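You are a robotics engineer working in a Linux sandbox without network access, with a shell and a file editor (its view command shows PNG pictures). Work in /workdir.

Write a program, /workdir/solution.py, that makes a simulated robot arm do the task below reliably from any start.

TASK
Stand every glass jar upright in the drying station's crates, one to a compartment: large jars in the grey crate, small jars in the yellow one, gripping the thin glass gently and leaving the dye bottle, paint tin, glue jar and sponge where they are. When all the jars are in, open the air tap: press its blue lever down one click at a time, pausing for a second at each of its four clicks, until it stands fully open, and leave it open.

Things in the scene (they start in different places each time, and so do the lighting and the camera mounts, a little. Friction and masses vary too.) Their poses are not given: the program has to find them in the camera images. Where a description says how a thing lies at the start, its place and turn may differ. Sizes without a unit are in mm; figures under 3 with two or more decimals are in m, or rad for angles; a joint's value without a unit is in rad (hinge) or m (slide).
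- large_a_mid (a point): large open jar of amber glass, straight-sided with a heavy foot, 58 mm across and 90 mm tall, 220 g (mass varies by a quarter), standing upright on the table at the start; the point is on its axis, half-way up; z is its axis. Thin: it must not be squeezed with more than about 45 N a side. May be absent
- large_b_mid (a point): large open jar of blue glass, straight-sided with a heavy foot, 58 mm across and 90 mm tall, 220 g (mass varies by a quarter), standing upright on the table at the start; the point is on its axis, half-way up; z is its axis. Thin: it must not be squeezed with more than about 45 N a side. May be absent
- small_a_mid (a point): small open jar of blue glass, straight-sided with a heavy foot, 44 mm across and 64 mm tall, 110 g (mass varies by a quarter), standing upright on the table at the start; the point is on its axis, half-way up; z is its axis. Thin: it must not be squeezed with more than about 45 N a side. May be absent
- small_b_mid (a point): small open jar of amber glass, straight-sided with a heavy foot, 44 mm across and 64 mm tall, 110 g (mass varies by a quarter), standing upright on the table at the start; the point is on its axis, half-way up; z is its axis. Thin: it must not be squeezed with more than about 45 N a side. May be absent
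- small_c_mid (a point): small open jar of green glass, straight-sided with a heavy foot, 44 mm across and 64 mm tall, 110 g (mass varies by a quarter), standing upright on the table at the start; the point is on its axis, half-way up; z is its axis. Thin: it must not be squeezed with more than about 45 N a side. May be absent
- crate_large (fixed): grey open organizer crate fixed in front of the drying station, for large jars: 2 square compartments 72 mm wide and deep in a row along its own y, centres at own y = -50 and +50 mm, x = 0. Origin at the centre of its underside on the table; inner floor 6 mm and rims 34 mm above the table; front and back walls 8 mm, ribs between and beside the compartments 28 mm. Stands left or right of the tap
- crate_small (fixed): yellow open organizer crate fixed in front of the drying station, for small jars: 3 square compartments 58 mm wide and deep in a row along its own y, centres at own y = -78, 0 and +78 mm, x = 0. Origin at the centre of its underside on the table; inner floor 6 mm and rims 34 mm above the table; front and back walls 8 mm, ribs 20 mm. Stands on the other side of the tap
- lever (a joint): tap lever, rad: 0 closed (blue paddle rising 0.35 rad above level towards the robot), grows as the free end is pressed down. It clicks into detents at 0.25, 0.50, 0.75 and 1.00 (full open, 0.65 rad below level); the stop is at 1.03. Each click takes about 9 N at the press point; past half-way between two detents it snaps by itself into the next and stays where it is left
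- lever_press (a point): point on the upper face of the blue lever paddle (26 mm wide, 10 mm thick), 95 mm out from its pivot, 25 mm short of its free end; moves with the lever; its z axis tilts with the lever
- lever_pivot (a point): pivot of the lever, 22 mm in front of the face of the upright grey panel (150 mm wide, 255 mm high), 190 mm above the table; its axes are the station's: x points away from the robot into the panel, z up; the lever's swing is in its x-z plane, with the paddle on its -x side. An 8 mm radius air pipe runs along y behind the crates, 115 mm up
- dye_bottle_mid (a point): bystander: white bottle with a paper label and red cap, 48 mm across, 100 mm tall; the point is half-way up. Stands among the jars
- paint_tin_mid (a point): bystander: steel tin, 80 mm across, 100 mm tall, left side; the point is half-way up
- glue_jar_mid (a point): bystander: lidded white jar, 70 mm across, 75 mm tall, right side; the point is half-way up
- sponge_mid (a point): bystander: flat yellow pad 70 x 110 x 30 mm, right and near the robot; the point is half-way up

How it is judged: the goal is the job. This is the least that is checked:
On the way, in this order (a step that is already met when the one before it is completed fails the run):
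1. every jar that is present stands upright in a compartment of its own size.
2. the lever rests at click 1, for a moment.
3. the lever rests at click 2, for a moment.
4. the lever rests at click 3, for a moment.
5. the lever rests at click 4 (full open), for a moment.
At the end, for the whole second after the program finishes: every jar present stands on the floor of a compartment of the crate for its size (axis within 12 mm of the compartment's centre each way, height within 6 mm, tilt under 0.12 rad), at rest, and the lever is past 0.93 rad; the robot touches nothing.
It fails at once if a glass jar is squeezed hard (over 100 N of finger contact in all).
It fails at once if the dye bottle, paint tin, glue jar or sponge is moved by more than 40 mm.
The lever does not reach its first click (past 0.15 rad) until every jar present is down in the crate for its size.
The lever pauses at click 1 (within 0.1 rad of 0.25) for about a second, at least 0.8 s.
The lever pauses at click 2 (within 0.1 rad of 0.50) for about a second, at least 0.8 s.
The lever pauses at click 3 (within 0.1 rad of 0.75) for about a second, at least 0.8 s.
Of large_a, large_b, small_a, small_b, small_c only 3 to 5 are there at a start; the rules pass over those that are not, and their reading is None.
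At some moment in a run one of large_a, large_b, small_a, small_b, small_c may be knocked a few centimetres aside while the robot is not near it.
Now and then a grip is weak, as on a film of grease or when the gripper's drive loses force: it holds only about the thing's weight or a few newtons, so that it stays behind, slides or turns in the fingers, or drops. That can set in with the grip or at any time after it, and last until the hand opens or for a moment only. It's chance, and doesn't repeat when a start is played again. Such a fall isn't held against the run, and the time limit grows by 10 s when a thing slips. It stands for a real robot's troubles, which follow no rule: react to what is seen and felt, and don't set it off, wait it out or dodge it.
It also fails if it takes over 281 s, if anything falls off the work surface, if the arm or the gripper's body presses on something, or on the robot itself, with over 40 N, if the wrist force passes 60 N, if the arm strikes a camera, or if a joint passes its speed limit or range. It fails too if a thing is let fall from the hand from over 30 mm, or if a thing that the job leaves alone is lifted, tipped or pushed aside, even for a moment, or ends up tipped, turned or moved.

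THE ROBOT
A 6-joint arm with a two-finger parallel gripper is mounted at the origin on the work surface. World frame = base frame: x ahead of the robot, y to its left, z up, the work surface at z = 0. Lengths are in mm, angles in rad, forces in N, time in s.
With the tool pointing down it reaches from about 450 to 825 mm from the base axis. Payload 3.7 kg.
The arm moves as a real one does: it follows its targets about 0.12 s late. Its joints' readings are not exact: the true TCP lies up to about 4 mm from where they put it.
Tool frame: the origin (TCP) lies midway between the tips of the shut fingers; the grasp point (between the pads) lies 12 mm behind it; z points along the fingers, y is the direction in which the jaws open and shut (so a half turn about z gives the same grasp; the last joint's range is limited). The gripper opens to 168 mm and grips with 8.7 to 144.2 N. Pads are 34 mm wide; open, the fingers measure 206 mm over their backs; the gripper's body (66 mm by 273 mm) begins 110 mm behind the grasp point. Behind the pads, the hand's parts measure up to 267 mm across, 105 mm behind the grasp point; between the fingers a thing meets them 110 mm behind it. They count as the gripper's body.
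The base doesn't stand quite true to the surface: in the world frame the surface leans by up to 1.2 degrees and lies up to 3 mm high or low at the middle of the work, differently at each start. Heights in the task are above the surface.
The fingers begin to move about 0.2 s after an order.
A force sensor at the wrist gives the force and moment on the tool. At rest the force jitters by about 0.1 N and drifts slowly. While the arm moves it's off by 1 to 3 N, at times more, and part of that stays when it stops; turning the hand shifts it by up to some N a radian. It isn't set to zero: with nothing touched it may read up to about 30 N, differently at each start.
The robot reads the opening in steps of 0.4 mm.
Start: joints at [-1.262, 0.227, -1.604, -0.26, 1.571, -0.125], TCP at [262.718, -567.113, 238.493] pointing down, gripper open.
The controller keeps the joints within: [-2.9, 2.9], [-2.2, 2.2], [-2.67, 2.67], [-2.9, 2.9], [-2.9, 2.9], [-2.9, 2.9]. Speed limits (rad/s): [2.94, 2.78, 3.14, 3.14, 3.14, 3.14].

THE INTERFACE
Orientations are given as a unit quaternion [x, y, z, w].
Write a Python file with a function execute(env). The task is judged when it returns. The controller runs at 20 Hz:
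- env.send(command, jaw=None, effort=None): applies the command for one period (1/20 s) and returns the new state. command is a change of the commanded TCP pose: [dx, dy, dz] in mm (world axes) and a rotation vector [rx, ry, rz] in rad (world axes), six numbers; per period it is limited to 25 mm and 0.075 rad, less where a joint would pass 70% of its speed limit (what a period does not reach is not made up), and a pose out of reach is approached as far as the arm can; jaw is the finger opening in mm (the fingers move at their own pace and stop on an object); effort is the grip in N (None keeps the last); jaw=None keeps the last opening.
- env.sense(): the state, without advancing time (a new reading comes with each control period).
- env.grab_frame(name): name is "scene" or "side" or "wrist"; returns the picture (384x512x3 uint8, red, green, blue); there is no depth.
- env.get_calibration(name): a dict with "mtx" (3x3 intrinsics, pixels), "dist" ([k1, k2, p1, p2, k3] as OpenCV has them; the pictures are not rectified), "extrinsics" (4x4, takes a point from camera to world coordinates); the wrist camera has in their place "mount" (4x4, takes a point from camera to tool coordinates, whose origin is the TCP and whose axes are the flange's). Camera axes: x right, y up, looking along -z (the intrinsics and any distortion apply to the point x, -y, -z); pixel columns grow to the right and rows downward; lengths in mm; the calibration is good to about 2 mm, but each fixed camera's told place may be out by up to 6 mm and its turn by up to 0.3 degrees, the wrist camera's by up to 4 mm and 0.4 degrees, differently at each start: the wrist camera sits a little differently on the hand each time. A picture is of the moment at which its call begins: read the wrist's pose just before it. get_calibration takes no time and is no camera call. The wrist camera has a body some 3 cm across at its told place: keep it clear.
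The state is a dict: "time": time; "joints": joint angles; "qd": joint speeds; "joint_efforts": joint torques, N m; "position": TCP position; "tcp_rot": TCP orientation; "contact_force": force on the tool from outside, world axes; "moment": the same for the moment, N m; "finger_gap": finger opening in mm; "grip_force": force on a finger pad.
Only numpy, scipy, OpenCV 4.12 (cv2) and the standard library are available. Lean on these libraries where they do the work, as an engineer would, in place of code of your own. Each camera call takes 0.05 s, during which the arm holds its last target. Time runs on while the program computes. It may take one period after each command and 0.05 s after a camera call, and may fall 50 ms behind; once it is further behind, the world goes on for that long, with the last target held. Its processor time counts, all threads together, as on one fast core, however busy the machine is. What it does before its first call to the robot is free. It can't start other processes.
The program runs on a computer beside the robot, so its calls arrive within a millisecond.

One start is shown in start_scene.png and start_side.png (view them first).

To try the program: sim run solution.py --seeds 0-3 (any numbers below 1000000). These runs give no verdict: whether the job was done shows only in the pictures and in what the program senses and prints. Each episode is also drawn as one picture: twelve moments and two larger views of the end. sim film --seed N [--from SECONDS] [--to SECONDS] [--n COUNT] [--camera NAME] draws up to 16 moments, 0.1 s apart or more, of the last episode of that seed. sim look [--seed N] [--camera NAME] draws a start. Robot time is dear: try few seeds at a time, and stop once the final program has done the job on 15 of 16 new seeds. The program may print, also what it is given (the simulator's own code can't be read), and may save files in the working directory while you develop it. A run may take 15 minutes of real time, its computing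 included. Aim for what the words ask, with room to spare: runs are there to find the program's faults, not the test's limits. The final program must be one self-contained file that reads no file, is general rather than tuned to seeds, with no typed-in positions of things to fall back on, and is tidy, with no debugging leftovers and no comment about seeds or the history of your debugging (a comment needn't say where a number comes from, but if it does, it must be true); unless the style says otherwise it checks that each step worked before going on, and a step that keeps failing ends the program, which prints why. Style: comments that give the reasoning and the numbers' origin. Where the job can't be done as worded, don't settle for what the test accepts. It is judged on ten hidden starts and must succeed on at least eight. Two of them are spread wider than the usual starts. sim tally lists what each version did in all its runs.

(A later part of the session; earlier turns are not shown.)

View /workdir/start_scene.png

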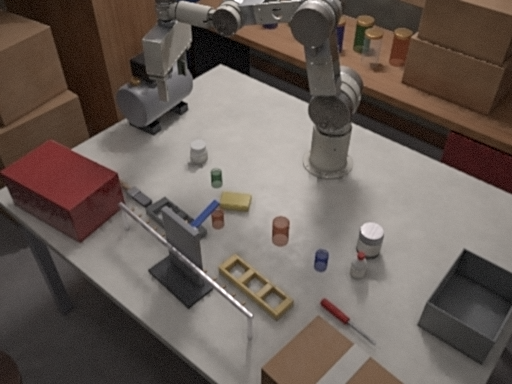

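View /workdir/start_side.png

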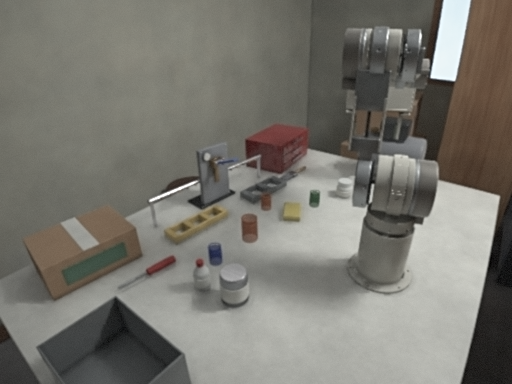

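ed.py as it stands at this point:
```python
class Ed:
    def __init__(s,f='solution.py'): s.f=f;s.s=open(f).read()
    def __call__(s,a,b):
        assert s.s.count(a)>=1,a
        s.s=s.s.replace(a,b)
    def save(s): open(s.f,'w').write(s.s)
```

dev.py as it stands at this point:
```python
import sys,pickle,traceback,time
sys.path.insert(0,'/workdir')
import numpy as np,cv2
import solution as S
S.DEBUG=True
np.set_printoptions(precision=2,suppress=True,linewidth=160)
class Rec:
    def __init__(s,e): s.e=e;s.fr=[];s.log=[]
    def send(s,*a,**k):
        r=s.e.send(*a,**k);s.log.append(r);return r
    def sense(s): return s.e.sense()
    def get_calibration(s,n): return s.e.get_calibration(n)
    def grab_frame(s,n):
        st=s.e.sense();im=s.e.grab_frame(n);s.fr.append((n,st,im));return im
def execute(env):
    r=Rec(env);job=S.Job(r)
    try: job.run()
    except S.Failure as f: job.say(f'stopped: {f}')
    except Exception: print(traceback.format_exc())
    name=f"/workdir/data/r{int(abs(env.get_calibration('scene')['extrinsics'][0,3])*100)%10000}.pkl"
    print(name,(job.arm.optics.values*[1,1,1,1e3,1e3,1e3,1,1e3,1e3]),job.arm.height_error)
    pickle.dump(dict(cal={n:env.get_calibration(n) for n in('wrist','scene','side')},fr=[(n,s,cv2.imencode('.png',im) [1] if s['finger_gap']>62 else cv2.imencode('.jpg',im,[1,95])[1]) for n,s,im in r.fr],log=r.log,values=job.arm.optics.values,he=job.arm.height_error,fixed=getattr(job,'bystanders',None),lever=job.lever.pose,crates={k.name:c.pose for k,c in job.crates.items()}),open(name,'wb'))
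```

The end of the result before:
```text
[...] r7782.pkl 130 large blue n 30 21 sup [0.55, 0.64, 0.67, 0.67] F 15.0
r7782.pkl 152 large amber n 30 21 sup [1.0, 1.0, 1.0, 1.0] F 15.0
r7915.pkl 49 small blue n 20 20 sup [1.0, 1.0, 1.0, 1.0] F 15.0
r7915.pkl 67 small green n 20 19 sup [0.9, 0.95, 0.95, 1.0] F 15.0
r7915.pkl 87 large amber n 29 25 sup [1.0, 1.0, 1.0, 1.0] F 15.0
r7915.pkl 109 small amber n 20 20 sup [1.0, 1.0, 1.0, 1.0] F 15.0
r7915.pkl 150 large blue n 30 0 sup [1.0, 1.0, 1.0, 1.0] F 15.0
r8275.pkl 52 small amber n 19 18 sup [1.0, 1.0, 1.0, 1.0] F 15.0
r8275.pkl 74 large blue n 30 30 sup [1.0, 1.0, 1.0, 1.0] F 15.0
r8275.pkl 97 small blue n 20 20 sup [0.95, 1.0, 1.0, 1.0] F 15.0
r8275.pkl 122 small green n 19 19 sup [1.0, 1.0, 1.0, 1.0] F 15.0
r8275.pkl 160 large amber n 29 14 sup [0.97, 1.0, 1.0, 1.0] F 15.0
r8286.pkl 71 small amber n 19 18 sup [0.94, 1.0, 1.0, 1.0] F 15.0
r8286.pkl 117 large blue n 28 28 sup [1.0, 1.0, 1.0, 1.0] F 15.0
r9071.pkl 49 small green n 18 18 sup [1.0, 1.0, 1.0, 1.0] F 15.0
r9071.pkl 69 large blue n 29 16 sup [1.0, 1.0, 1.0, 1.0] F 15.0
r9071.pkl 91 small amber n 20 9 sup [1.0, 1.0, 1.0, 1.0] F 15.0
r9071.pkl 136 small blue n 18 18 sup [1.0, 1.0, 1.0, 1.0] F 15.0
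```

```bash
cd /workdir; python3 - <<'E'
from ed import *
r=Ed()
r("[1] < self.jar.kind.radius:","[1] < 12:")
r('''        least, play = (0.3, 15) if isinstance(self.jar, Tumbled) else (0.55, 7)''','''        least, play = (0.3, 15) if isinstance(self.jar, Tumbled) else (0.75, 7)''')
r('''        # A tumbled jar's pose is known''','''        # Firm holds scored 0.89 or more in recorded pictures, and slides 0.68 or less.
        # A tumbled jar's pose is known''')
r('''        self.slipped |= abs(self.arm.state["finger_gap"] - self.width) > 4
        if self.slipped:
            return False
''','''        if not self.feel():
            return False
''')
r('''    def check(self):
''','''    def feel(self):
        """True while the fingers have stayed at the jar's width and kept up their force."""
        state = self.arm.state
        self.slipped |= abs(state["finger_gap"] - self.width) > 4 or state["grip_force"] < 0.6 * GRIP_FORCE
        return not self.slipped

    def check(self):
''')
r('''        self.slipped |= self.empty or self.arm.state["grip_force"] < GRIP_FORCE / 3
        return self.check() if self.periods % 4 == 0 else not self.slipped''','''        return self.check() if self.periods % 4 == 0 else self.feel()''')
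r('''def plan_carry(heights, parts, level, start, start_room, goal, goal_room):
    """Hand poses from above `start` to above `goal`, at `level` wherever that is free.
''','''def along(lowest, path):
    """A table from lowest_heights() read along a path; between two yaws the higher value counts."""
    column, row = np.rint(cell_of(path) / STRIDE).astype(int).T
    yaw = np.round((path[:, 3] - YAWS[0]) / (YAWS[1] - YAWS[0]), 1)
    return np.maximum(*(lowest[whole(yaw).astype(int), row, column] for whole in (np.floor, np.ceil)))


def plan_carry(heights, parts, level, start, start_room, goal, goal_room, yaw_now):
    """Hand poses from above `start` to above `goal`, at `level` wherever that is free.
''')
r('''    index = np.rint([(path[:, 3] - YAWS[0]) / (YAWS[1] - YAWS[0]), *(cell_of(path).T[::-1] / STRIDE)])
    needed = np.maximum(lowest_heights(heights, parts, 5)[tuple(index.astype(int))], level)
''','''    needed = np.maximum(along(lowest_heights(heights, parts, 5), path), level)
''')
r('''    for terminal, place, room in ((count, start, start_room), (count + 1, goal, goal_room)):''','''    for terminal, place, room, turning in ((count, start, start_room, 75 * np.abs(YAWS - yaw_now)),
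                                           (count + 1, goal, goal_room, 0 * YAWS)):''')
r("1e5 + 40 * np.maximum(30 - room[good], 0)))","1e5 + 40 * np.maximum(30 - room[good], 0) + turning[good]))")
r("goal, FLOOR)))\n","goal, FLOOR)), arm.pose[3])\n")
r('''        self.arm.travel(*place, bearing_of(place))
''','''        turn = np.clip(self.arm.pose[3] - bearing_of(self.arm.pose), -1.3, 1.3)      # turning back takes time
        self.arm.travel(*place, bearing_of(place) + turn)
''')
r("self.arm.rise(140)","self.arm.rise(180)");r("Rise clear of the jars, then","Rise clear of the jars and the clutter, then")
s=r.s;a=s.index("        # After a slip the jar is set down at once");b=s.index("        self.loose[jar.name] = Jar(kind, jar.colour, goal)\n")
r(s[a:b],'''        if not self.carry(grip, path, heights):
            self.loose[jar.name] = Jar(kind, jar.colour, arm.pose[:2])
            self.set_down(grip, height)
            return f"the {jar.name} slipped or met something on the way"

''')
r('''    def lower(self, height):''','''    def carry(self, grip, path, heights):
        """Take the held jar along the path, watching it.

        After a slip it stops at the first place where the jar can be put down,
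        and returns False; if there is none before the crate, it goes on.
        """
        arm, kind = self.arm, grip.jar.kind
        low = kind.height - GRIP_DEPTH - 5
        landing = along(lowest_heights(heights, hand_parts(kind.opening, grip.jar, low), 8), path) <= low + 10
        landing |= np.linalg.norm((path - path[0]) * [1, 1, 0, 100, 0], axis=1) < 2      # where it came from

        def here():
            return np.argmin(np.linalg.norm((path - arm.pose) * [1, 1, 0, 100, 0], axis=1))

        def give_up():
            return not grip.watch() and (grip.empty or landing[here()])

        # A jar that has slid down would strike the crate, so the hand halts
        # at the last landing place for another look.
        gate = np.flatnonzero(landing)[-1]
        for leg, speed, limit in (([[*arm.pose[:2], *path[0, 2:]]], 100.0, 25.0),
                                  (path[:gate + 1], 150.0, 10.0), (path[gate:], 110.0, 10.0)):
            if not arm.follow(leg, speed, limit, stop=give_up):
                if not (grip.empty or landing[here()]):      # a bump: back to the last landing place
                    arm.follow(path[np.flatnonzero(landing[:here()])[-1]:here()][::-1], 80.0)
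                return False
            arm.settle()
            grip.check()
            if give_up():
                return False
        return True

    def lower(self, height):''')
r('''    def set_down(self, grip, height, opening):
        if not grip.empty:
            self.lower(height)
        self.arm.jaws(opening)
''','''    def set_down(self, grip, height):
        if not grip.empty:
            self.lower(height)
            self.arm.jaws(grip.jar.kind.opening)
''')
r("self.set_down(grip, height, opening)","self.set_down(grip, height)");r("approach[-1, 2], opening)","approach[-1, 2])");r("retreat[0, 2], opening)","retreat[0, 2])")
r("CARRY_HEIGHT = RIM + 12 ","CARRY_HEIGHT = RIM + 13 ")
r('''            error = np.percentile(errors or [np.inf], 85)
''','')
r('''            if error < 1.5:
                break
        return error
''','''            if errors and np.percentile(errors, 85) < 1.5:
                break
        return np.median(errors or [np.inf])
''')
r("returns their disagreement in mm","returns their typical disagreement in mm")
r.save()
E
sim run dev.py --seeds 43-47 | grep -v "mouth\|offset\|click\|stands in"
```

```bash
cd /workdir; cat solution.py | sed -n '1,620p'
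```

```text
seed 43: ran (174.47 s, 7.62 s of it while the program computed)
  peaks (forces smoothed over 0.04 s; joint_speed as a share of its limit): {'wrist_N': 30.85, 'joint_speed': 0.41}
  printed:
       calibration 10 [0.27 0.36 0.36 0.38]
       calibration 14 [0.44 0.52 0.53 0.62]
      40.6 s  found: large blue jar, small amber jar, small green jar, small blue jar
      42.7 s  the small amber jar is 26 mm from where it was
       plan small blue jar [420.76  38.32] [ 0.   -0.79] 50.0 47.0
       lowered 1.085485032376603
       plan large blue jar [ 397.05 -375.52] [-1.83 -1.83] 67.41473388671875 47.0
       lowered 1.2169761310115774
       plan small green jar [363.34 387.41] [-0.26 -1.31] 29.961246490478516 80.0
       lowered 1.2747278208662323
       restand [ 479.87 -196.63] [ 482.09 -196.03   37.34   -2.88   -0.39] [ 482.09 -196.03   49.34   -2.88   -0.39] [ 467.22 -201.91   37.34   -2.88   -0.39]
       lowered 0.334789304753464
     115.9 s  moved the small amber jar to free table
       plan small amber jar [ 465.5 -202.2] [0.26 2.09] 15.0 47.0
       lowered 0.7559890448300379
       lever [-0.01  0.01] 0.7804878048780488
       lever [1.01 1.02] 1.0
     172.7 s  the tap is fully open (1.02 rad)
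    /workdir/data/r8186.pkl [ 0.29  1.45  3.16 -0.93 -1.47  2.99  1.54 -7.62  1.21] -0.6222580888488665
seed 44: ran (192.55 s, 8.25 s of it while the program computed)
  peaks (forces smoothed over 0.04 s; joint_speed as a share of its limit): {'wrist_N': 27.95, 'joint_speed': 0.41}
  printed:
       calibration 4 [7.47 7.51 7.68 7.73]
       calibration 8 [0.3  0.33 4.05 4.3 ]
       calibration 8 [0.28 0.36 0.36 0.42]
       calibration 10 [0.49 0.5  0.6  1.26]
      42.2 s  found: small amber jar, small green jar, large blue jar, small blue jar, large amber jar
       plan small blue jar [505.53 133.35] [-0.26  0.  ] 34.468997955322266 47.0
       lowered 1.225890263183942
      65.3 s  the small amber jar is 61 mm from where it was
       plan large blue jar [ 483.22 -308.23] [-1.05 -1.05] 52.930240631103516 47.0
       lowered 1.940358487009803
       plan small green jar [ 475.14 -153.49] [-1.05 -1.05] 42.968994140625 47.0
       lowered 1.6078618388844177
       plan small amber jar [ 394.7  -248.53] [0.   2.09] 35.0 47.0
       lowered -5.0
       plan large amber jar [423.92 319.64] [1.83 1.05] 29.961246490478516 47.0
       held 131.2333 (np.float64(0.5862068965517241), np.int64(29)) 57.565 12.370251417160034
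       lowered -5.0
     134.2 s  the large amber jar did not come up firmly
       plan large amber jar [423.39 319.38] [1.83 1.05] 29.961246490478516 47.0
       lowered 2.123605160019764
       lever [-0.    0.01] 0.7560975609756098
       lever [0.99 1.  ] 0.8780487804878049
     190.7 s  the tap is fully open (0.99 rad)
    /workdir/data/r9022.pkl [  3.01  -0.72   1.77   7.57  -1.68   6.61   1.24 -16.94  -2.54] -2.7945876379266466
seed 45: ran (156.69 s, 7.14 s of it while the program computed)
  peaks (forces smoothed over 0.04 s; joint_speed as a share of its limit): {'wrist_N': 28.82, 'joint_speed': 0.41}
  printed:
       calibration 8 [7.29 7.36 7.5  7.61]
       calibration 8 [0.26 0.27 0.35 0.43]
       calibration 12 [0.49 0.49 0.5  0.7 ]
      41.0 s  found: small amber jar, large blue jar, small green jar
       plan large blue jar [431.47 162.6 ] [1.57 1.57] 55.0 47.0
      45.5 s  the large blue jar is no longer under the hand
      47.6 s  the large blue jar is 52 mm from where it was
       plan large blue jar [415.15 114.22] [1.57 1.57] 78.40699005126953 47.0
       held 52.9 (np.float64(0.7), np.int64(30)) 57.565 12.115627527236938
       lowered -5.0
      55.9 s  the large blue jar did not come up firmly
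       plan large blue jar [414.78 114.33] [1.57 1.57] 80.906982421875 47.0
       lowered 1.2244563694645763
       plan small amber jar [482.13 -92.7 ] [ 0.   -0.26] 40.0 47.0
       lowered 6.843793654257702
      85.0 s  the small amber jar slipped or met something on the way
       plan small amber jar [482.33 -93.58] [ 0.   -0.26] 37.5 47.0
       lowered 1.1185274609544607
       plan small green jar [ 404.25 -125.13] [-0.26 -1.31] 37.953495025634766 47.0
       lowered 1.4793617174019573
       lever [0.01] 0.926829268292683
       lever [0.99 1.  ] 1.0
     154.9 s  the tap is fully open (0.99 rad)
    /workdir/data/r9013.pkl [ 1.16 -2.14 -0.72  2.82 -4.06  4.6  -0.03 -0.1   8.74] -1.0669328267884808
seed 46: ran (139.97 s, 6.17 s of it while the program computed)
  peaks (forces smoothed over 0.04 s; joint_speed as a share of its limit): {'wrist_N': 27.93, 'joint_speed': 0.38}
  printed:
       calibration 7 [0.29 0.35 0.46 0.53]
       calibration 10 [0.39 0.48 0.52 6.67]
      41.1 s  found: small green jar, large blue jar, large amber jar
       plan large blue jar [451.64 -28.6 ] [0.79 1.05] 48.99999237060547 47.0
       lowered 1.9764946207237273
       plan small green jar [ 440.68 -155.74] [ 0.79 -0.52] 50.99224090576172 47.0
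       lowered -5.0
       plan large amber jar [532.56 194.58] [-0.52  1.05] 39.961246490478516 47.0
       lowered 1.738262074918083
       lever [-0.] 0.8536585365853658
       lever [1.   1.01] 0.9146341463414634
     138.3 s  the tap is fully open (1.01 rad)
    /workdir/data/r7064.pkl [  0.65   1.72   0.91  -1.61   1.16   8.77   0.29 -12.71   2.67] -2.236485659295777
seed 47: ran (158.94 s, 6.84 s of it while the program computed)
  peaks (forces smoothed over 0.04 s; joint_speed as a share of its limit): {'wrist_N': 27.69, 'joint_speed': 0.4}
  printed:
       calibration 7 [0.35 0.4  7.71 7.91]
       calibration 6 [0.29 0.33 0.38 0.42]
       calibration 10 [0.51 0.58 1.16 7.97]
      41.4 s  found: small green jar, large blue jar, small blue jar
       plan small blue jar [417.96 -96.7 ] [-0.52  0.  ] 32.461246490478516 47.0
       lowered -5.0
      70.4 s  the large blue jar is 36 mm from where it was
       plan large blue jar [530.91 122.14] [0. 0.] 38.4844970703125 47.0
       held 75.7167 (np.float64(0.6785714285714286), np.int64(28)) 57.565 15.00007912516594
       lowered 5.606045682497239
      77.6 s  the large blue jar did not come up firmly
       plan large blue jar [531.33 122.65] [0. 0.] 37.99224853515625 47.0
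       lowered 1.0177732820678926
       plan small green jar [ 403.03 -341.64] [-0.52 -1.57] 26.968997955322266 47.0
       lowered 1.053564731855161
       lever [0.01 0.02] 0.8780487804878049
       lever [1.   1.01] 0.9878048780487805
     157.2 s  the tap is fully open (1.01 rad)
    /workdir/data/r7213.pkl [ 1.62  1.79 -2.34  3.47 -6.48  5.36 -1.72 -5.82  8.31] -2.860388892188567
seed 43 drawn, picture: /workdir/pics/film_33_43.png
seed 44 drawn, picture: /workdir/pics/film_33_44.png
seed 45 drawn, picture: /workdir/pics/film_33_45.png
seed 46 drawn, picture: /workdir/pics/film_33_46.png
seed 47 drawn, picture: /workdir/pics/film_33_47.png
5 run
```

```text
"""Stand the glass jars in the drying station's crates, then open the air tap.

All measuring is done with the wrist camera.  A survey fits the known shapes of
the crates, lever and jars to their edges, and in the same fit corrects the
camera's mount and finds the lean of the table.  From then on everything is in
the table's frame (z = 0 on the surface), in mm and rad.  A hand pose is
(x, y, z, yaw, tilt) of the TCP.  Yaw is the heading of the tool's x axis, the
side the camera is on; tilt swings the fingers from straight down towards that
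heading, so the jaws always stay level.

Each jar is looked at afresh, gripped from above and carried low, round the
other things, while the camera watches it in the fingers.  A jar that cannot be
gripped from above (under the lever, or fallen over) is first stood on free
table with a tilted hand.  The tap is opened only once every jar has been seen
in its compartment.
"""
import copy
import itertools
from collections import Counter
from dataclasses import dataclass

import cv2
import numpy as np
from scipy import ndimage, sparse
from scipy.optimize import least_squares
from scipy.sparse.csgraph import dijkstra
from scipy.spatial.transform import Rotation

# ---- Sizes from the task's description ---------------------------------------
PERIOD = 0.05
FLOOR, RIM, WALL = 6.0, 34.0, 8.0            # crates
PIVOT_HEIGHT, PRESS_RADIUS = 190.0, 95.0     # lever
PADDLE_LENGTH, PADDLE_HALF_WIDTH, PADDLE_HALF_THICK = 120.0, 13.0, 5.0
PADDLE_RISE = 0.35                           # above level when the tap is shut
CLICKS = (0.25, 0.50, 0.75, 1.00)
FULL_GAP, PAD_HALF_WIDTH, FINGER_THICK = 168.0, 17.0, 19.0


@dataclass(frozen=True)
class Kind:
    """A size of jar and the crate that takes it."""
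    name: str
    radius: float
    height: float
    cell: float       # width of a compartment
    rib: float
    centres: tuple    # of the compartments along the crate's y

    @property
    def opening(self):
        """Of the jaws round the jar: 11 mm a side covers the errors, and spares the neighbours."""
        return 2 * (self.radius + 11)

    @property
    def crate_half(self):
        return self.cell / 2 + WALL, self.centres[-1] + self.cell / 2 + self.rib


LARGE = Kind("large", 29.0, 90.0, 72.0, 28.0, (-50.0, 50.0))
SMALL = Kind("small", 22.0, 64.0, 58.0, 20.0, (-78.0, 0.0, 78.0))

# Boxes round the station's parts as x, y and z spans from the table under the
# pivot.  What the task does not give was measured in pictures.
PANEL = (5, 45), (-76, 76), (0, 255)         # with its gauge
PIPE = (28, 60), (-320, 320), (0, 124)       # with its nozzles
VALVE = (-18, 22), (-45, 45), (100, 235)
PADDLE = (-116, 0), (-15, 15), (185, 238)    # when shut

# Hue bands in degrees of atan2(log(B/G), log(R/G)), the table taken as neutral.
# Read off wrist pictures: red things lie at 0, amber glass at -30, wood and
# cardboard at -45 to -60, the yellow crate at -72, green glass at -140, blue
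# glass at 105 and the lever at 117.
HUES = {"amber": (-42, -13), "green": (-165, -120), "blue": (85, 135),
        "yellow": (-92, -62), "red": (-12, 12), "wood": (-68, -38)}
GLASS = ("amber", "green", "blue")

# The maps cover what the arm can reach in front of it, plus the hand's overhang.
CELL = 2.5
MAP_X, MAP_Y = np.arange(150, 950, CELL), np.arange(-750, 750, CELL)


class Failure(Exception):
    """A step keeps failing, so the job cannot be finished."""


# ---- Geometry ----------------------------------------------------------------
def rigid(position, rotation=Rotation.identity()):
    matrix = np.eye(4)
    matrix[:3, :3], matrix[:3, 3] = rotation.as_matrix(), position
    return matrix


def planar(x, y, yaw, z=0.0):
    c, s = np.cos(yaw), np.sin(yaw)
    return np.array([[c, -s, 0, x], [s, c, 0, y], [0, 0, 1, z], [0, 0, 0, 1]])


def apply(matrix, points):
    return np.asarray(points, float) @ matrix[:3, :3].T + matrix[:3, 3]


def project(matrix, points):
    image = np.asarray(points, float) @ matrix[:, :3].T + matrix[:, 3]
    return image[..., :2] / image[..., 2:]


def box(xs, ys, zs):
    return np.array(list(itertools.product(xs, ys, zs)), float)


def skin(xs, ys, zs, spacing):
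    """Points all over the faces of a box."""
    points = box(*(np.linspace(*span, 2 + int(abs(span[1] - span[0]) / spacing)) for span in (xs, ys, zs)))
    return points[((points == points.min(0)) | (points == points.max(0))).any(1)]


def cylinder(radius, height, count=32):
    turn = np.linspace(0, 2 * np.pi, count, endpoint=False)
    ring = radius * np.c_[np.cos(turn), np.sin(turn)]
    return np.vstack([np.c_[ring, np.full(count, z)] for z in (0.0, height)])


def rectangle(half_x, half_y, y=0.0, z=0.0):
    return np.array([[-half_x, y - half_y, z], [half_x, y - half_y, z],
                     [half_x, y + half_y, z], [-half_x, y + half_y, z]])


def paddle_frame(angle):
    """Station frame <- paddle frame; the paddle lies along its own -x."""
    return rigid([0, 0, PIVOT_HEIGHT], Rotation.from_euler("y", PADDLE_RISE - angle))


def hand_axes(poses):
    """Tool -> table rotations of hand poses."""
    poses = np.asarray(poses, float)
    angles = np.stack([poses[..., 3], -poses[..., 4], np.full(poses.shape[:-1], np.pi)], -1)
    return Rotation.from_euler("ZYX", angles)


def bearing_of(point):
    return np.arctan2(point[1], point[0])


def cell_of(points):
    """Map (column, row) of table points, as OpenCV's drawing calls want them."""
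    points = np.asarray(points, float)
    return np.rint(np.stack([points[..., 1] - MAP_Y[0], points[..., 0] - MAP_X[0]], -1) / CELL).astype(np.int32)


def peak_of(score):
    row, column = np.unravel_index(np.argmax(score), score.shape)
    return np.array([MAP_X[row], MAP_Y[column]]), float(score[row, column])


def distance_from(point):
    return np.hypot(MAP_X[:, None] - point[0], MAP_Y - point[1])


# ---- Pictures ----------------------------------------------------------------
class Optics:
    """The wrist camera's model, and where the table lies in the world."""

    # Expected size of each correction: mount shift and turn, table height and
    # lean, all about half the task's bounds.
    SPREAD = np.array([2.5] * 3 + [0.004] * 3 + [2.0, 0.012, 0.012])

    def __init__(self, calibration):
        self.mtx = np.array(calibration["mtx"], float)
        # The told axes have y up and look along -z; OpenCV's are turned over.
        self.told_mount = np.array(calibration["mount"], float) @ np.diag([1, -1, -1, 1])
        self.rectify = cv2.initUndistortRectifyMap(
            self.mtx, np.array(calibration["dist"], float), None, self.mtx, (512, 384), cv2.CV_32FC1)
        self.correct(np.zeros(len(self.SPREAD)))

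    def correct(self, values):
        self.values = np.array(values)
        mount = self.told_mount @ rigid(values[:3], Rotation.from_rotvec(values[3:6]))
        self.from_tool = self.mtx @ np.linalg.inv(mount)[:3]
        # The table leans about the middle of the work, some 600 mm out.
        self.table = (rigid([600, 0, values[6]], Rotation.from_rotvec([values[7], values[8], 0]))
                      @ rigid([-600, 0, 0]))


class View:
    """One rectified wrist picture, with the hand's pose at the time."""

    def __init__(self, optics, picture, tool, gap):
        self.optics, self.world_to_tool = optics, np.linalg.inv(tool)
        self.rgb = cv2.remap(picture, *optics.rectify, cv2.INTER_LINEAR).astype(np.float32)
        # The hand hides everything below row 300 (seen in the pictures), and the
        # fingers and their slides hide a little more.
        clear = np.zeros((384, 512), np.uint8)
        clear[4:294, 5:-5] = 1
        for side in (-1, 1):
            finger = box((-20, 20), side * (gap / 2 + np.array([-3, FINGER_THICK + 4])), (3, -110))
            cv2.fillConvexPoly(clear, cv2.convexHull(project(optics.from_tool, finger).astype(np.int32)), 0)
        clear[274:, :50] = clear[274:, -36:] = 0
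        self.clear = clear.astype(np.float32)
        # Ratios of the channels do not change in shadow.  Most near-neutral
        # pixels are table, so their median is the colour of the light.
        level = np.log(cv2.GaussianBlur(self.rgb, (0, 0), 0.6) + 6)
        chroma = level[..., ::2] - level[..., 1:2]
        some = chroma[::4, ::4][clear[::4, ::4] > 0]
        chroma -= np.median(some[np.abs(some).max(1) < 0.2], 0)
        self.saturation = np.hypot(chroma[..., 0], chroma[..., 1])
        self.hue = np.degrees(np.arctan2(chroma[..., 1], chroma[..., 0]))
        self.tints = {}

    @property
    def matrix(self):
        """Table -> pixels, with the latest corrections."""
        return self.optics.from_tool @ self.world_to_tool @ self.optics.table

    def tint(self, colour):
        """0..1 for each pixel: how surely it has this colour."""
        if colour not in self.tints:
            low, high = HUES[colour]
            strength = np.clip((self.saturation - 0.06) / 0.12, 0, 1)
            self.tints[colour] = strength * ((self.hue > low) & (self.hue < high))
        return self.tints[colour]

    def without(self, points):
        """This view, less what is hidden by a convex body with these points on it."""
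        view = copy.copy(self)
        view.clear = self.clear.copy()
        points = points[apply(self.matrix, points)[:, 2] > 5]      # those in front of the camera
        if len(points):
            cv2.fillConvexPoly(view.clear, cv2.convexHull(np.int32(project(self.matrix, points))), 0)
        return view

    def with_glass_over(self, crate, colour):
        """This view, counting as glass of a colour whatever discolours the yellow crate's top."""
        face = np.zeros((384, 512), np.uint8)
        cv2.fillPoly(face, [np.int32(np.rint(project(self.matrix @ crate.frame(crate.pose), loop)))
                            for loop in crate.loops], 1)
        covered = np.uint8(cv2.erode(face, np.ones((3, 3))) & ((self.tint("yellow") < 0.5) | (self.saturation < 0.25)))
        glass = cv2.morphologyEx(np.maximum(self.tint(colour), covered), cv2.MORPH_CLOSE, np.ones((5, 5)))
        view = copy.copy(self)
        view.tints = {colour: cv2.GaussianBlur(glass, (0, 0), 0.6)}
        return view

    def on_map(self, layer, height):
        """A per-pixel layer laid on the map, as if all it shows were at this height."""
        cells = np.array([[0, CELL, MAP_X[0]], [CELL, 0, MAP_Y[0]], [0, 0, height], [0, 0, 1]])
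        return cv2.warpPerspective(layer, self.matrix @ cells, (len(MAP_Y), len(MAP_X)),
                                   flags=cv2.INTER_LINEAR | cv2.WARP_INVERSE_MAP)


def sample(layer, pixels):
    pixels = pixels.astype(np.float32)
    return cv2.remap(layer, pixels[..., 0], pixels[..., 1], cv2.INTER_LINEAR)


def pooled(views, layer_of, heights):
    """Mean of a layer over the views that see each map cell, and how many do."""
    total = sum(view.on_map(layer_of(view) * view.clear, z) for view in views for z in heights)
    count = sum(view.on_map(view.clear, z) for view in views for z in heights)
    return total / np.maximum(count, 0.5), count / len(heights)


def edge_field(views, height):
    """Edge directions on the map at one height, averaged over the views.

    Edges that really lie at this height add up, and all others smear out.  The
    angle is doubled, so it does not matter which side of an edge is brighter.
    """
    total, count = 0, 0
    for view in views:
        level = view.on_map(np.log(view.rgb.mean(2) + 10), height)
        seen = cv2.erode(view.on_map(view.clear, height), np.ones((3, 3)))
        slope = cv2.Sobel(level, cv2.CV_32F, 0, 1) + 1j * cv2.Sobel(level, cv2.CV_32F, 1, 0)
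        # Steps of over about 4 % in brightness all count alike.
        total = total + seen * slope ** 2 / (np.abs(slope) ** 2 + 0.15 ** 2)
        count = count + seen
    return total / np.maximum(count, 2)


def match_outline(field, loops):
    """For each map cell, 0..1: how well closed outlines centred there lie on edges."""
    reach = int(max(np.abs(loop[:, :2]).max() for loop in loops) / CELL) + 2
    kernel = np.zeros((2 * reach + 1,) * 2, complex)
    for loop in loops:
        for start, end in zip(loop[:, :2], np.roll(loop[:, :2], -1, 0)):
            steps = max(2, int(np.linalg.norm(end - start)))
            cells = np.rint(np.linspace(start, end, steps, endpoint=False) / CELL).astype(int) + reach
            np.add.at(kernel, tuple(cells.T), -np.exp(2j * np.arctan2(*(end - start)[::-1])))
    kernel /= np.abs(kernel).sum()
    return sum(cv2.filter2D(np.float32(part(field)), -1, np.float32(part(kernel)))
               for part in (np.real, np.imag))


# ---- Fitting known shapes to edges -------------------------------------------
class Shape:
    """Something of known size whose pose, a short vector, is fitted to edges."""

    tint = None     # if set, its outline is where this colour ends; otherwise any edge will do

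    def __init__(self, pose):
        self.pose = np.array(pose, float)

    def frame(self, pose):
        return planar(*pose)

    def lines(self, matrix):
        """Starts and ends of the edges on show, in its own frame: by default the silhouette."""
        hull = cv2.convexHull(np.float32(project(matrix, self.corners)), returnPoints=False).ravel()
        return self.corners[hull], self.corners[np.roll(hull, -1)]

    def edges(self, view, reach):
        """Look across each expected edge, up to `reach` pixels, for the real one.

        Returns points on the shape, the edge's normal in the picture at each,
        where the edge was found, and how many points were looked at.
        """
        matrix = view.matrix @ self.frame(self.pose)
        start, end = self.lines(matrix)
        counts = np.ceil(np.linalg.norm(end - start, axis=1) / 6).astype(int)
        line = np.repeat(np.arange(len(start)), counts)
        share = (np.arange(len(line)) - (np.cumsum(counts) - counts)[line] + 0.5) / counts[line]
        points = start[line] + share[:, None] * (end - start)[line]
        along = (project(matrix, end) - project(matrix, start))[line]
        outward = along[:, ::-1] * [1, -1] / (np.linalg.norm(along, axis=1, keepdims=True) + 1e-9)
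        pixels = project(matrix, points)
        offsets = np.arange(-reach - 1, reach + 1.1, 0.5)
        probes = pixels[:, None] + offsets[:, None] * outward[:, None]
        seen = (sample(view.clear, probes).min(1) > 0.99) & (apply(matrix, points)[:, 2] > 0)
        if self.tint:
            profile = sample(view.tint(self.tint), probes)
            step, least = profile[:, :-2] - profile[:, 2:], 0.25
        else:
            profile = sample(view.rgb, probes)
            step, least = np.linalg.norm(profile[:, :-2] - profile[:, 2:], axis=2), 8.0
        # Take the clear step that is strongest, favouring those near the model.
        centre, offsets = step[:, 1:-1], offsets[2:-2]
        peaks = (centre >= step[:, :-2]) & (centre > step[:, 2:]) & (centre > least)
        best = np.argmax(peaks * np.sqrt(np.abs(centre)) * np.exp(-(offsets / reach) ** 2), 1)
        rows = np.flatnonzero(seen & peaks.any(1))
        before, top, after = (step[rows, best[rows] + k] for k in range(3))
        shift = offsets[best[rows]] + 0.25 * (before - after) / (before - 2 * top + after)
        if self.tint:
            shift += 0.35     # a tint was measured to end this far inside the true outline
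        return points[rows], outward[rows], pixels[rows] + shift[:, None] * outward[rows], seen.sum()

    def support(self, views):
        """The share of the visible outline that lies on an edge, and the number of points seen."""
        found = [self.edges(view, 1.5) for view in views]
        seen = sum(item[3] for item in found)
        return sum(len(item[0]) for item in found) / max(seen, 1), seen


class Jar(Shape):
    """An upright jar: pose (x, y).  Its own frame is on the axis, at the foot."""

    def __init__(self, kind, colour, pose, foot=0.0):
        super().__init__(pose)
        self.kind, self.colour, self.tint, self.foot = kind, colour, colour, foot
        self.name = f"{kind.name} {colour} jar"
        # The lowest 2.5 mm show no tint in the pictures.
        self.corners = cylinder(kind.radius, kind.height - 2.5) + [0, 0, 2.5]

    def frame(self, pose):
        return planar(pose[0], pose[1], 0.0, self.foot)

    def body(self):
        return apply(self.frame(self.pose), self.corners)

    def shown_in(self, view):
        """Is much of its outline in this view, and nearly all of that on an edge?"""
        support, seen = self.support([view])
        return support > 0.8 and seen > 22

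    def colour_depth(self, views, height):
        """The depth of colour round the wall at a height; it is greatest at the thick lip."""
        ring = apply(self.frame(self.pose), cylinder(self.kind.radius - 2, 0)[:32] + [0, 0, height])
        return np.mean([sample(view.saturation * view.tint(self.colour) * view.clear,
                               project(view.matrix, ring)[None]) for view in views])


class Tumbled(Jar):
    """A jar lying or leaning anyhow: pose (x, y, z) of its middle and a level rotation vector."""

    def frame(self, pose):
        return rigid(pose[:3], Rotation.from_rotvec([*pose[3:], 0])) @ planar(0, 0, 0, -self.kind.height / 2)


class Mouth(Shape):
    """The level rim of a jar, which is all of it that shows in a crate: pose (x, y, z)."""

    def __init__(self, kind, pose):
        super().__init__(pose)
        self.corners = cylinder(kind.radius, 0)[:32]

    def frame(self, pose):
        return planar(pose[0], pose[1], 0.0, pose[2])


class Crate(Shape):
    """The top face of a crate: pose (x, y, yaw)."""

    def __init__(self, kind, pose):
        super().__init__(pose)
        self.kind = kind
        self.loops = [rectangle(*kind.crate_half, z=RIM)]
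        self.loops += [rectangle(kind.cell / 2, kind.cell / 2, y, RIM) for y in kind.centres]

    def lines(self, matrix):
        return np.vstack(self.loops), np.vstack([np.roll(loop, -1, 0) for loop in self.loops])

    def as_seen_in(self, view):
        """This crate, shifted to where a single view shows it.

        Edges alone can be matched one wall's width out, so the shift taken is
        the one at which the top face is most nearly all of one colour.
        """
        half_x, half_y = self.kind.crate_half
        walls = box(np.outer([-1, 1], [half_x - 1.5, half_x - WALL + 1.5]).ravel(),
                    np.linspace(2 - half_y, half_y - 2, 30), [RIM])
        sides = np.add.outer(self.kind.centres, np.array([-1, 1]) * (self.kind.cell / 2 + 1.5))
        ribs = box(np.linspace(-25, 25, 8), [*sides.ravel(), 1.5 - half_y, half_y - 1.5], [RIM])
        face = apply(self.frame(self.pose), np.vstack([walls, ribs]))
        shifts = box(np.arange(-18, 18.1, 1.5), np.arange(-18, 18.1, 1.5), [0])
        colours = sample(view.rgb, project(view.matrix, face + shifts[:, None]))
        spread = np.abs(colours - np.median(colours, 1, keepdims=True)).mean((1, 2))
        crate = Crate(self.kind, self.pose + shifts[np.argmin(spread)])
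        fit([crate], [view], (2, 2))
        return crate

    def compartments(self):
        return apply(self.frame(self.pose), [[0, y, 0] for y in self.kind.centres])[:, :2]


class Lever(Shape):
    """The blue paddle at a given angle: pose (x, y, yaw) of the station at the pivot."""

    tint = "blue"
    corners = box((-PADDLE_LENGTH, 0), (-PADDLE_HALF_WIDTH, PADDLE_HALF_WIDTH),
                  (-PADDLE_HALF_THICK, PADDLE_HALF_THICK))

    def __init__(self, pose, angle=0.0):
        super().__init__(pose)
        self.angle = angle

    def frame(self, pose):
        return planar(*pose) @ paddle_frame(self.angle)

    def lines(self, matrix):
        # The hub hides the paddle's root, so edges stop 20 mm short of the pivot.
        start, end = super().lines(matrix)
        free = np.minimum(start[:, 0], end[:, 0]) < 0
        return (np.minimum(ends[free], [-20, np.inf, np.inf]) for ends in (start, end))


def fit(shapes, views, reaches, optics=None, guides=None):
    """Move the shapes onto their edges; given the optics, correct those as well.

    Given guides, only the pairs (shape, view) in it count, and their edges are
    taken from its copy of the shape, which already lies on them.
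    """
    splits = np.cumsum([len(shape.pose) for shape in shapes])
    guides = guides or {(shape, view): shape for shape in shapes for view in views}
    for reach in reaches:
        matches = [(shapes.index(shape), views.index(view), guide.edges(view, reach))
                   for (shape, view), guide in guides.items()]
        matches = [match for match in matches if len(match[2][0]) > 3]
        if not matches:
            return
        start = np.concatenate([shape.pose for shape in shapes] + ([optics.values] if optics else []))

        def residuals(values):
            *poses, corrections = np.split(values, splits)
            # A faint pull to the start keeps a half-seen shape from wandering.
            parts = [0.02 * (values - start)]
            if optics:
                optics.correct(corrections)
                # Thousands of edge points share their errors; repeating the expected
                # sizes gives these a fair weight that the robust loss does not cap.
                parts.append(np.tile(0.2 * corrections / Optics.SPREAD, 300))
            frames = [shape.frame(pose) for shape, pose in zip(shapes, poses)]
            matrices = [view.matrix for view in views]
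            for i, j, (points, outward, found, _) in matches:
                parts.append(((project(matrices[j] @ frames[i], points) - found) * outward).sum(1))
            return np.concatenate(parts)

        solved = least_squares(residuals, start, loss="soft_l1", f_scale=0.5, x_scale="jac",
                               ftol=1e-4, max_nfev=15).x
        *poses, corrections = np.split(solved, splits)
        for shape, pose in zip(shapes, poses):
            shape.pose = pose
        if optics:
            optics.correct(corrections)


# ---- Finding things ----------------------------------------------------------
def find_crate(kind, field, allowed):
    """The best match of the crate's top face; the station faces the robot, roughly."""
    loops = Crate(kind, np.zeros(3)).loops
    best, pose = 0.0, None
    for yaw in np.radians(np.arange(-30, 31, 2.5)):
        turned = [apply(planar(0, 0, yaw), loop) for loop in loops]
        place, score = peak_of(match_outline(field, turned) * allowed)
        if score > best:
            best, pose = score, [*place, yaw]
    if best < 0.2:
        raise Failure(f"the crate for {kind.name} jars is not to be seen")
    return Crate(kind, pose)


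def find_lever(views, yaw):
    """The shut paddle is the one blue strip on which the views agree at its height."""
    middle = apply(paddle_frame(0.0), [-PADDLE_LENGTH / 2 - 5, 0, PADDLE_HALF_THICK])
    blue, count = pooled(views, lambda view: view.tint("blue"), [middle[2]])
    strip = np.zeros((61, 61), np.float32)
    corners = apply(planar(0, 0, yaw), rectangle(55, PADDLE_HALF_WIDTH))[:, 1::-1]
    cv2.fillConvexPoly(strip, np.int32(np.rint(corners / CELL + 30)), 1)
    place, score = peak_of(cv2.filter2D(blue * (count > 1.5), -1, strip / strip.sum()))
    if score < 0.5:
        raise Failure("the tap's lever is not to be seen")
    return Lever([*(place - middle[0] * np.array([np.cos(yaw), np.sin(yaw)])), yaw])


def jars_in(view, allowed, colours=GLASS):
    """The upright jars that one view shows on the allowed map cells.

    Every point of a jar's wall is tinted, which proposes places and sizes; the
    jar's outline must then be found on the tint's edge.
    """
    jars = []
    for colour in colours:
        wall = sum(view.on_map(view.tint(colour) * view.clear, z) for z in (10, 35, 58)) / 3
        for kind in (LARGE, SMALL):
            ring = np.zeros((31, 31), np.float32)
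            cv2.circle(ring, (15, 15), round((kind.radius - 2) / CELL), 1)
            score = cv2.filter2D(wall, -1, ring / ring.sum()) * allowed
            for _ in range(3):
                place, value = peak_of(score)
                if value < 0.6:
                    break
                score[distance_from(place) < 2 * kind.radius] = 0
                jar = Jar(kind, colour, place)
                fit([jar], [view], (5, 2))
                if jar.shown_in(view):
                    jars.append(jar)
    return jars


def find_jars(views, allowed):
    """Upright jars by name (no two have the same size and colour).

    Two views must agree on a jar.  One may be knocked aside between views, so
    the place seen last is the one that counts.
    """
    best = {}
    for view in views:
        for jar in jars_in(view, allowed):
            showing = [i for i, other in enumerate(views) if jar.shown_in(other)]
            rank = (max(showing), len(showing))
            if len(showing) >= 2 and rank > best.get(jar.name, ((-1, 0),))[0]:
                best[jar.name] = rank, jar, [views[i] for i in showing]
    for _, jar, showing in best.values():
        fit([jar], showing, (3, 2))
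    return {name: item[1] for name, item in best.items()}


def stands_in(jar, place, views):
    """Is this jar seen upright on the floor of the compartment at this place?

    Its rim must lie over the compartment at the right height.  A jar wedged
    aslant can pass for that, but only through an upright one does the camera
    see in at the mouth and out at the untinted foot.
    """
    kind = jar.kind
    expected = np.array([*place, FLOOR + kind.height])
    mouths = [Mouth(kind, expected + [dx, dy, 0]) for dx in (-4, 0, 4) for dy in (-4, 0, 4)]
    views = [view for view in views if mouths[4].support([view])[1] > 20]
    if len(views) < 2:
        return False
    mouth = max(mouths, key=lambda mouth: mouth.support(views)[0])
    fit([mouth], views, (2, 1.5))
    standing = Jar(kind, jar.colour, mouth.pose[:2], FLOOR)
    bore = apply(standing.frame(standing.pose), cylinder(kind.radius - 7, kind.height))
    window = []
    for view in views:
        foot, top = (cv2.fillConvexPoly(np.zeros_like(view.clear), np.int32(np.rint(ring)), 1)
                     for ring in np.split(project(view.matrix, bore), 2))
        window.extend(view.tint(jar.colour)[foot * top * view.clear > 0])
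    error = np.abs(mouth.pose - expected)
    if DEBUG: print("   mouth", mouth.pose - expected, np.round([mouth.support(views)[0], standing.colour_depth(views, kind.height), len(window), np.mean(window or [9])], 2))
    # It has 7 mm of play each way; on top of the crate it would be 28 mm too high.
    return (error[:2].max() < 11 and error[2] < 12 and mouth.support(views)[0] > 0.7
            and standing.colour_depth(views, kind.height) > 0.05 and len(window) > 20 and np.mean(window) < 0.5)


def find_tumbled(jar, views, allowed, yellow_crate):
    """The pose of a jar that does not stand on the table, or None."""
    kind = jar.kind
    share, count = pooled(views, lambda view: view.tint(jar.colour), (20, 45))
    place, value = peak_of(cv2.GaussianBlur(share * (count > 1.5), (0, 0), 5) * allowed)
    if value < 0.25:
        return None
    turns = np.radians(np.arange(0, 360, 30))
    starts = [(kind.height / 2 + z, 0, 0) for z in (FLOOR, RIM)]
    starts += [(kind.height / 2 + 10, 0.8, turn) for turn in turns]
    starts += [(kind.radius + z, np.pi / 2, turn) for turn in turns[:6] for z in (0, RIM)]
    trials = [Tumbled(kind, jar.colour, [*place, z, lean * np.cos(turn), lean * np.sin(turn)])
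              for z, lean, turn in starts]
    views = sorted(views, key=lambda view: -trials[0].support([view])[1])[:4]
    glass = [view.with_glass_over(yellow_crate, jar.colour) for view in views]
    for trial in trials:
        fit([trial], glass, (10, 5, 2))
    best = max(trials, key=lambda trial: trial.support(glass)[0])
    if DEBUG: print("   tumbled", best.pose, best.support(glass), best.colour_depth(views, 2), best.colour_depth(views, kind.height - 2))
    if best.support(glass)[0] < 0.5:
        return None
    # The outline is the same either way round, but the lip marks the open end.
    lean = np.linalg.norm(best.pose[3:])
    if lean > 1.2 and best.colour_depth(views, 2) > best.colour_depth(views, kind.height - 2):
        best.pose[3:] *= 1 - np.pi / lean
    return best
```

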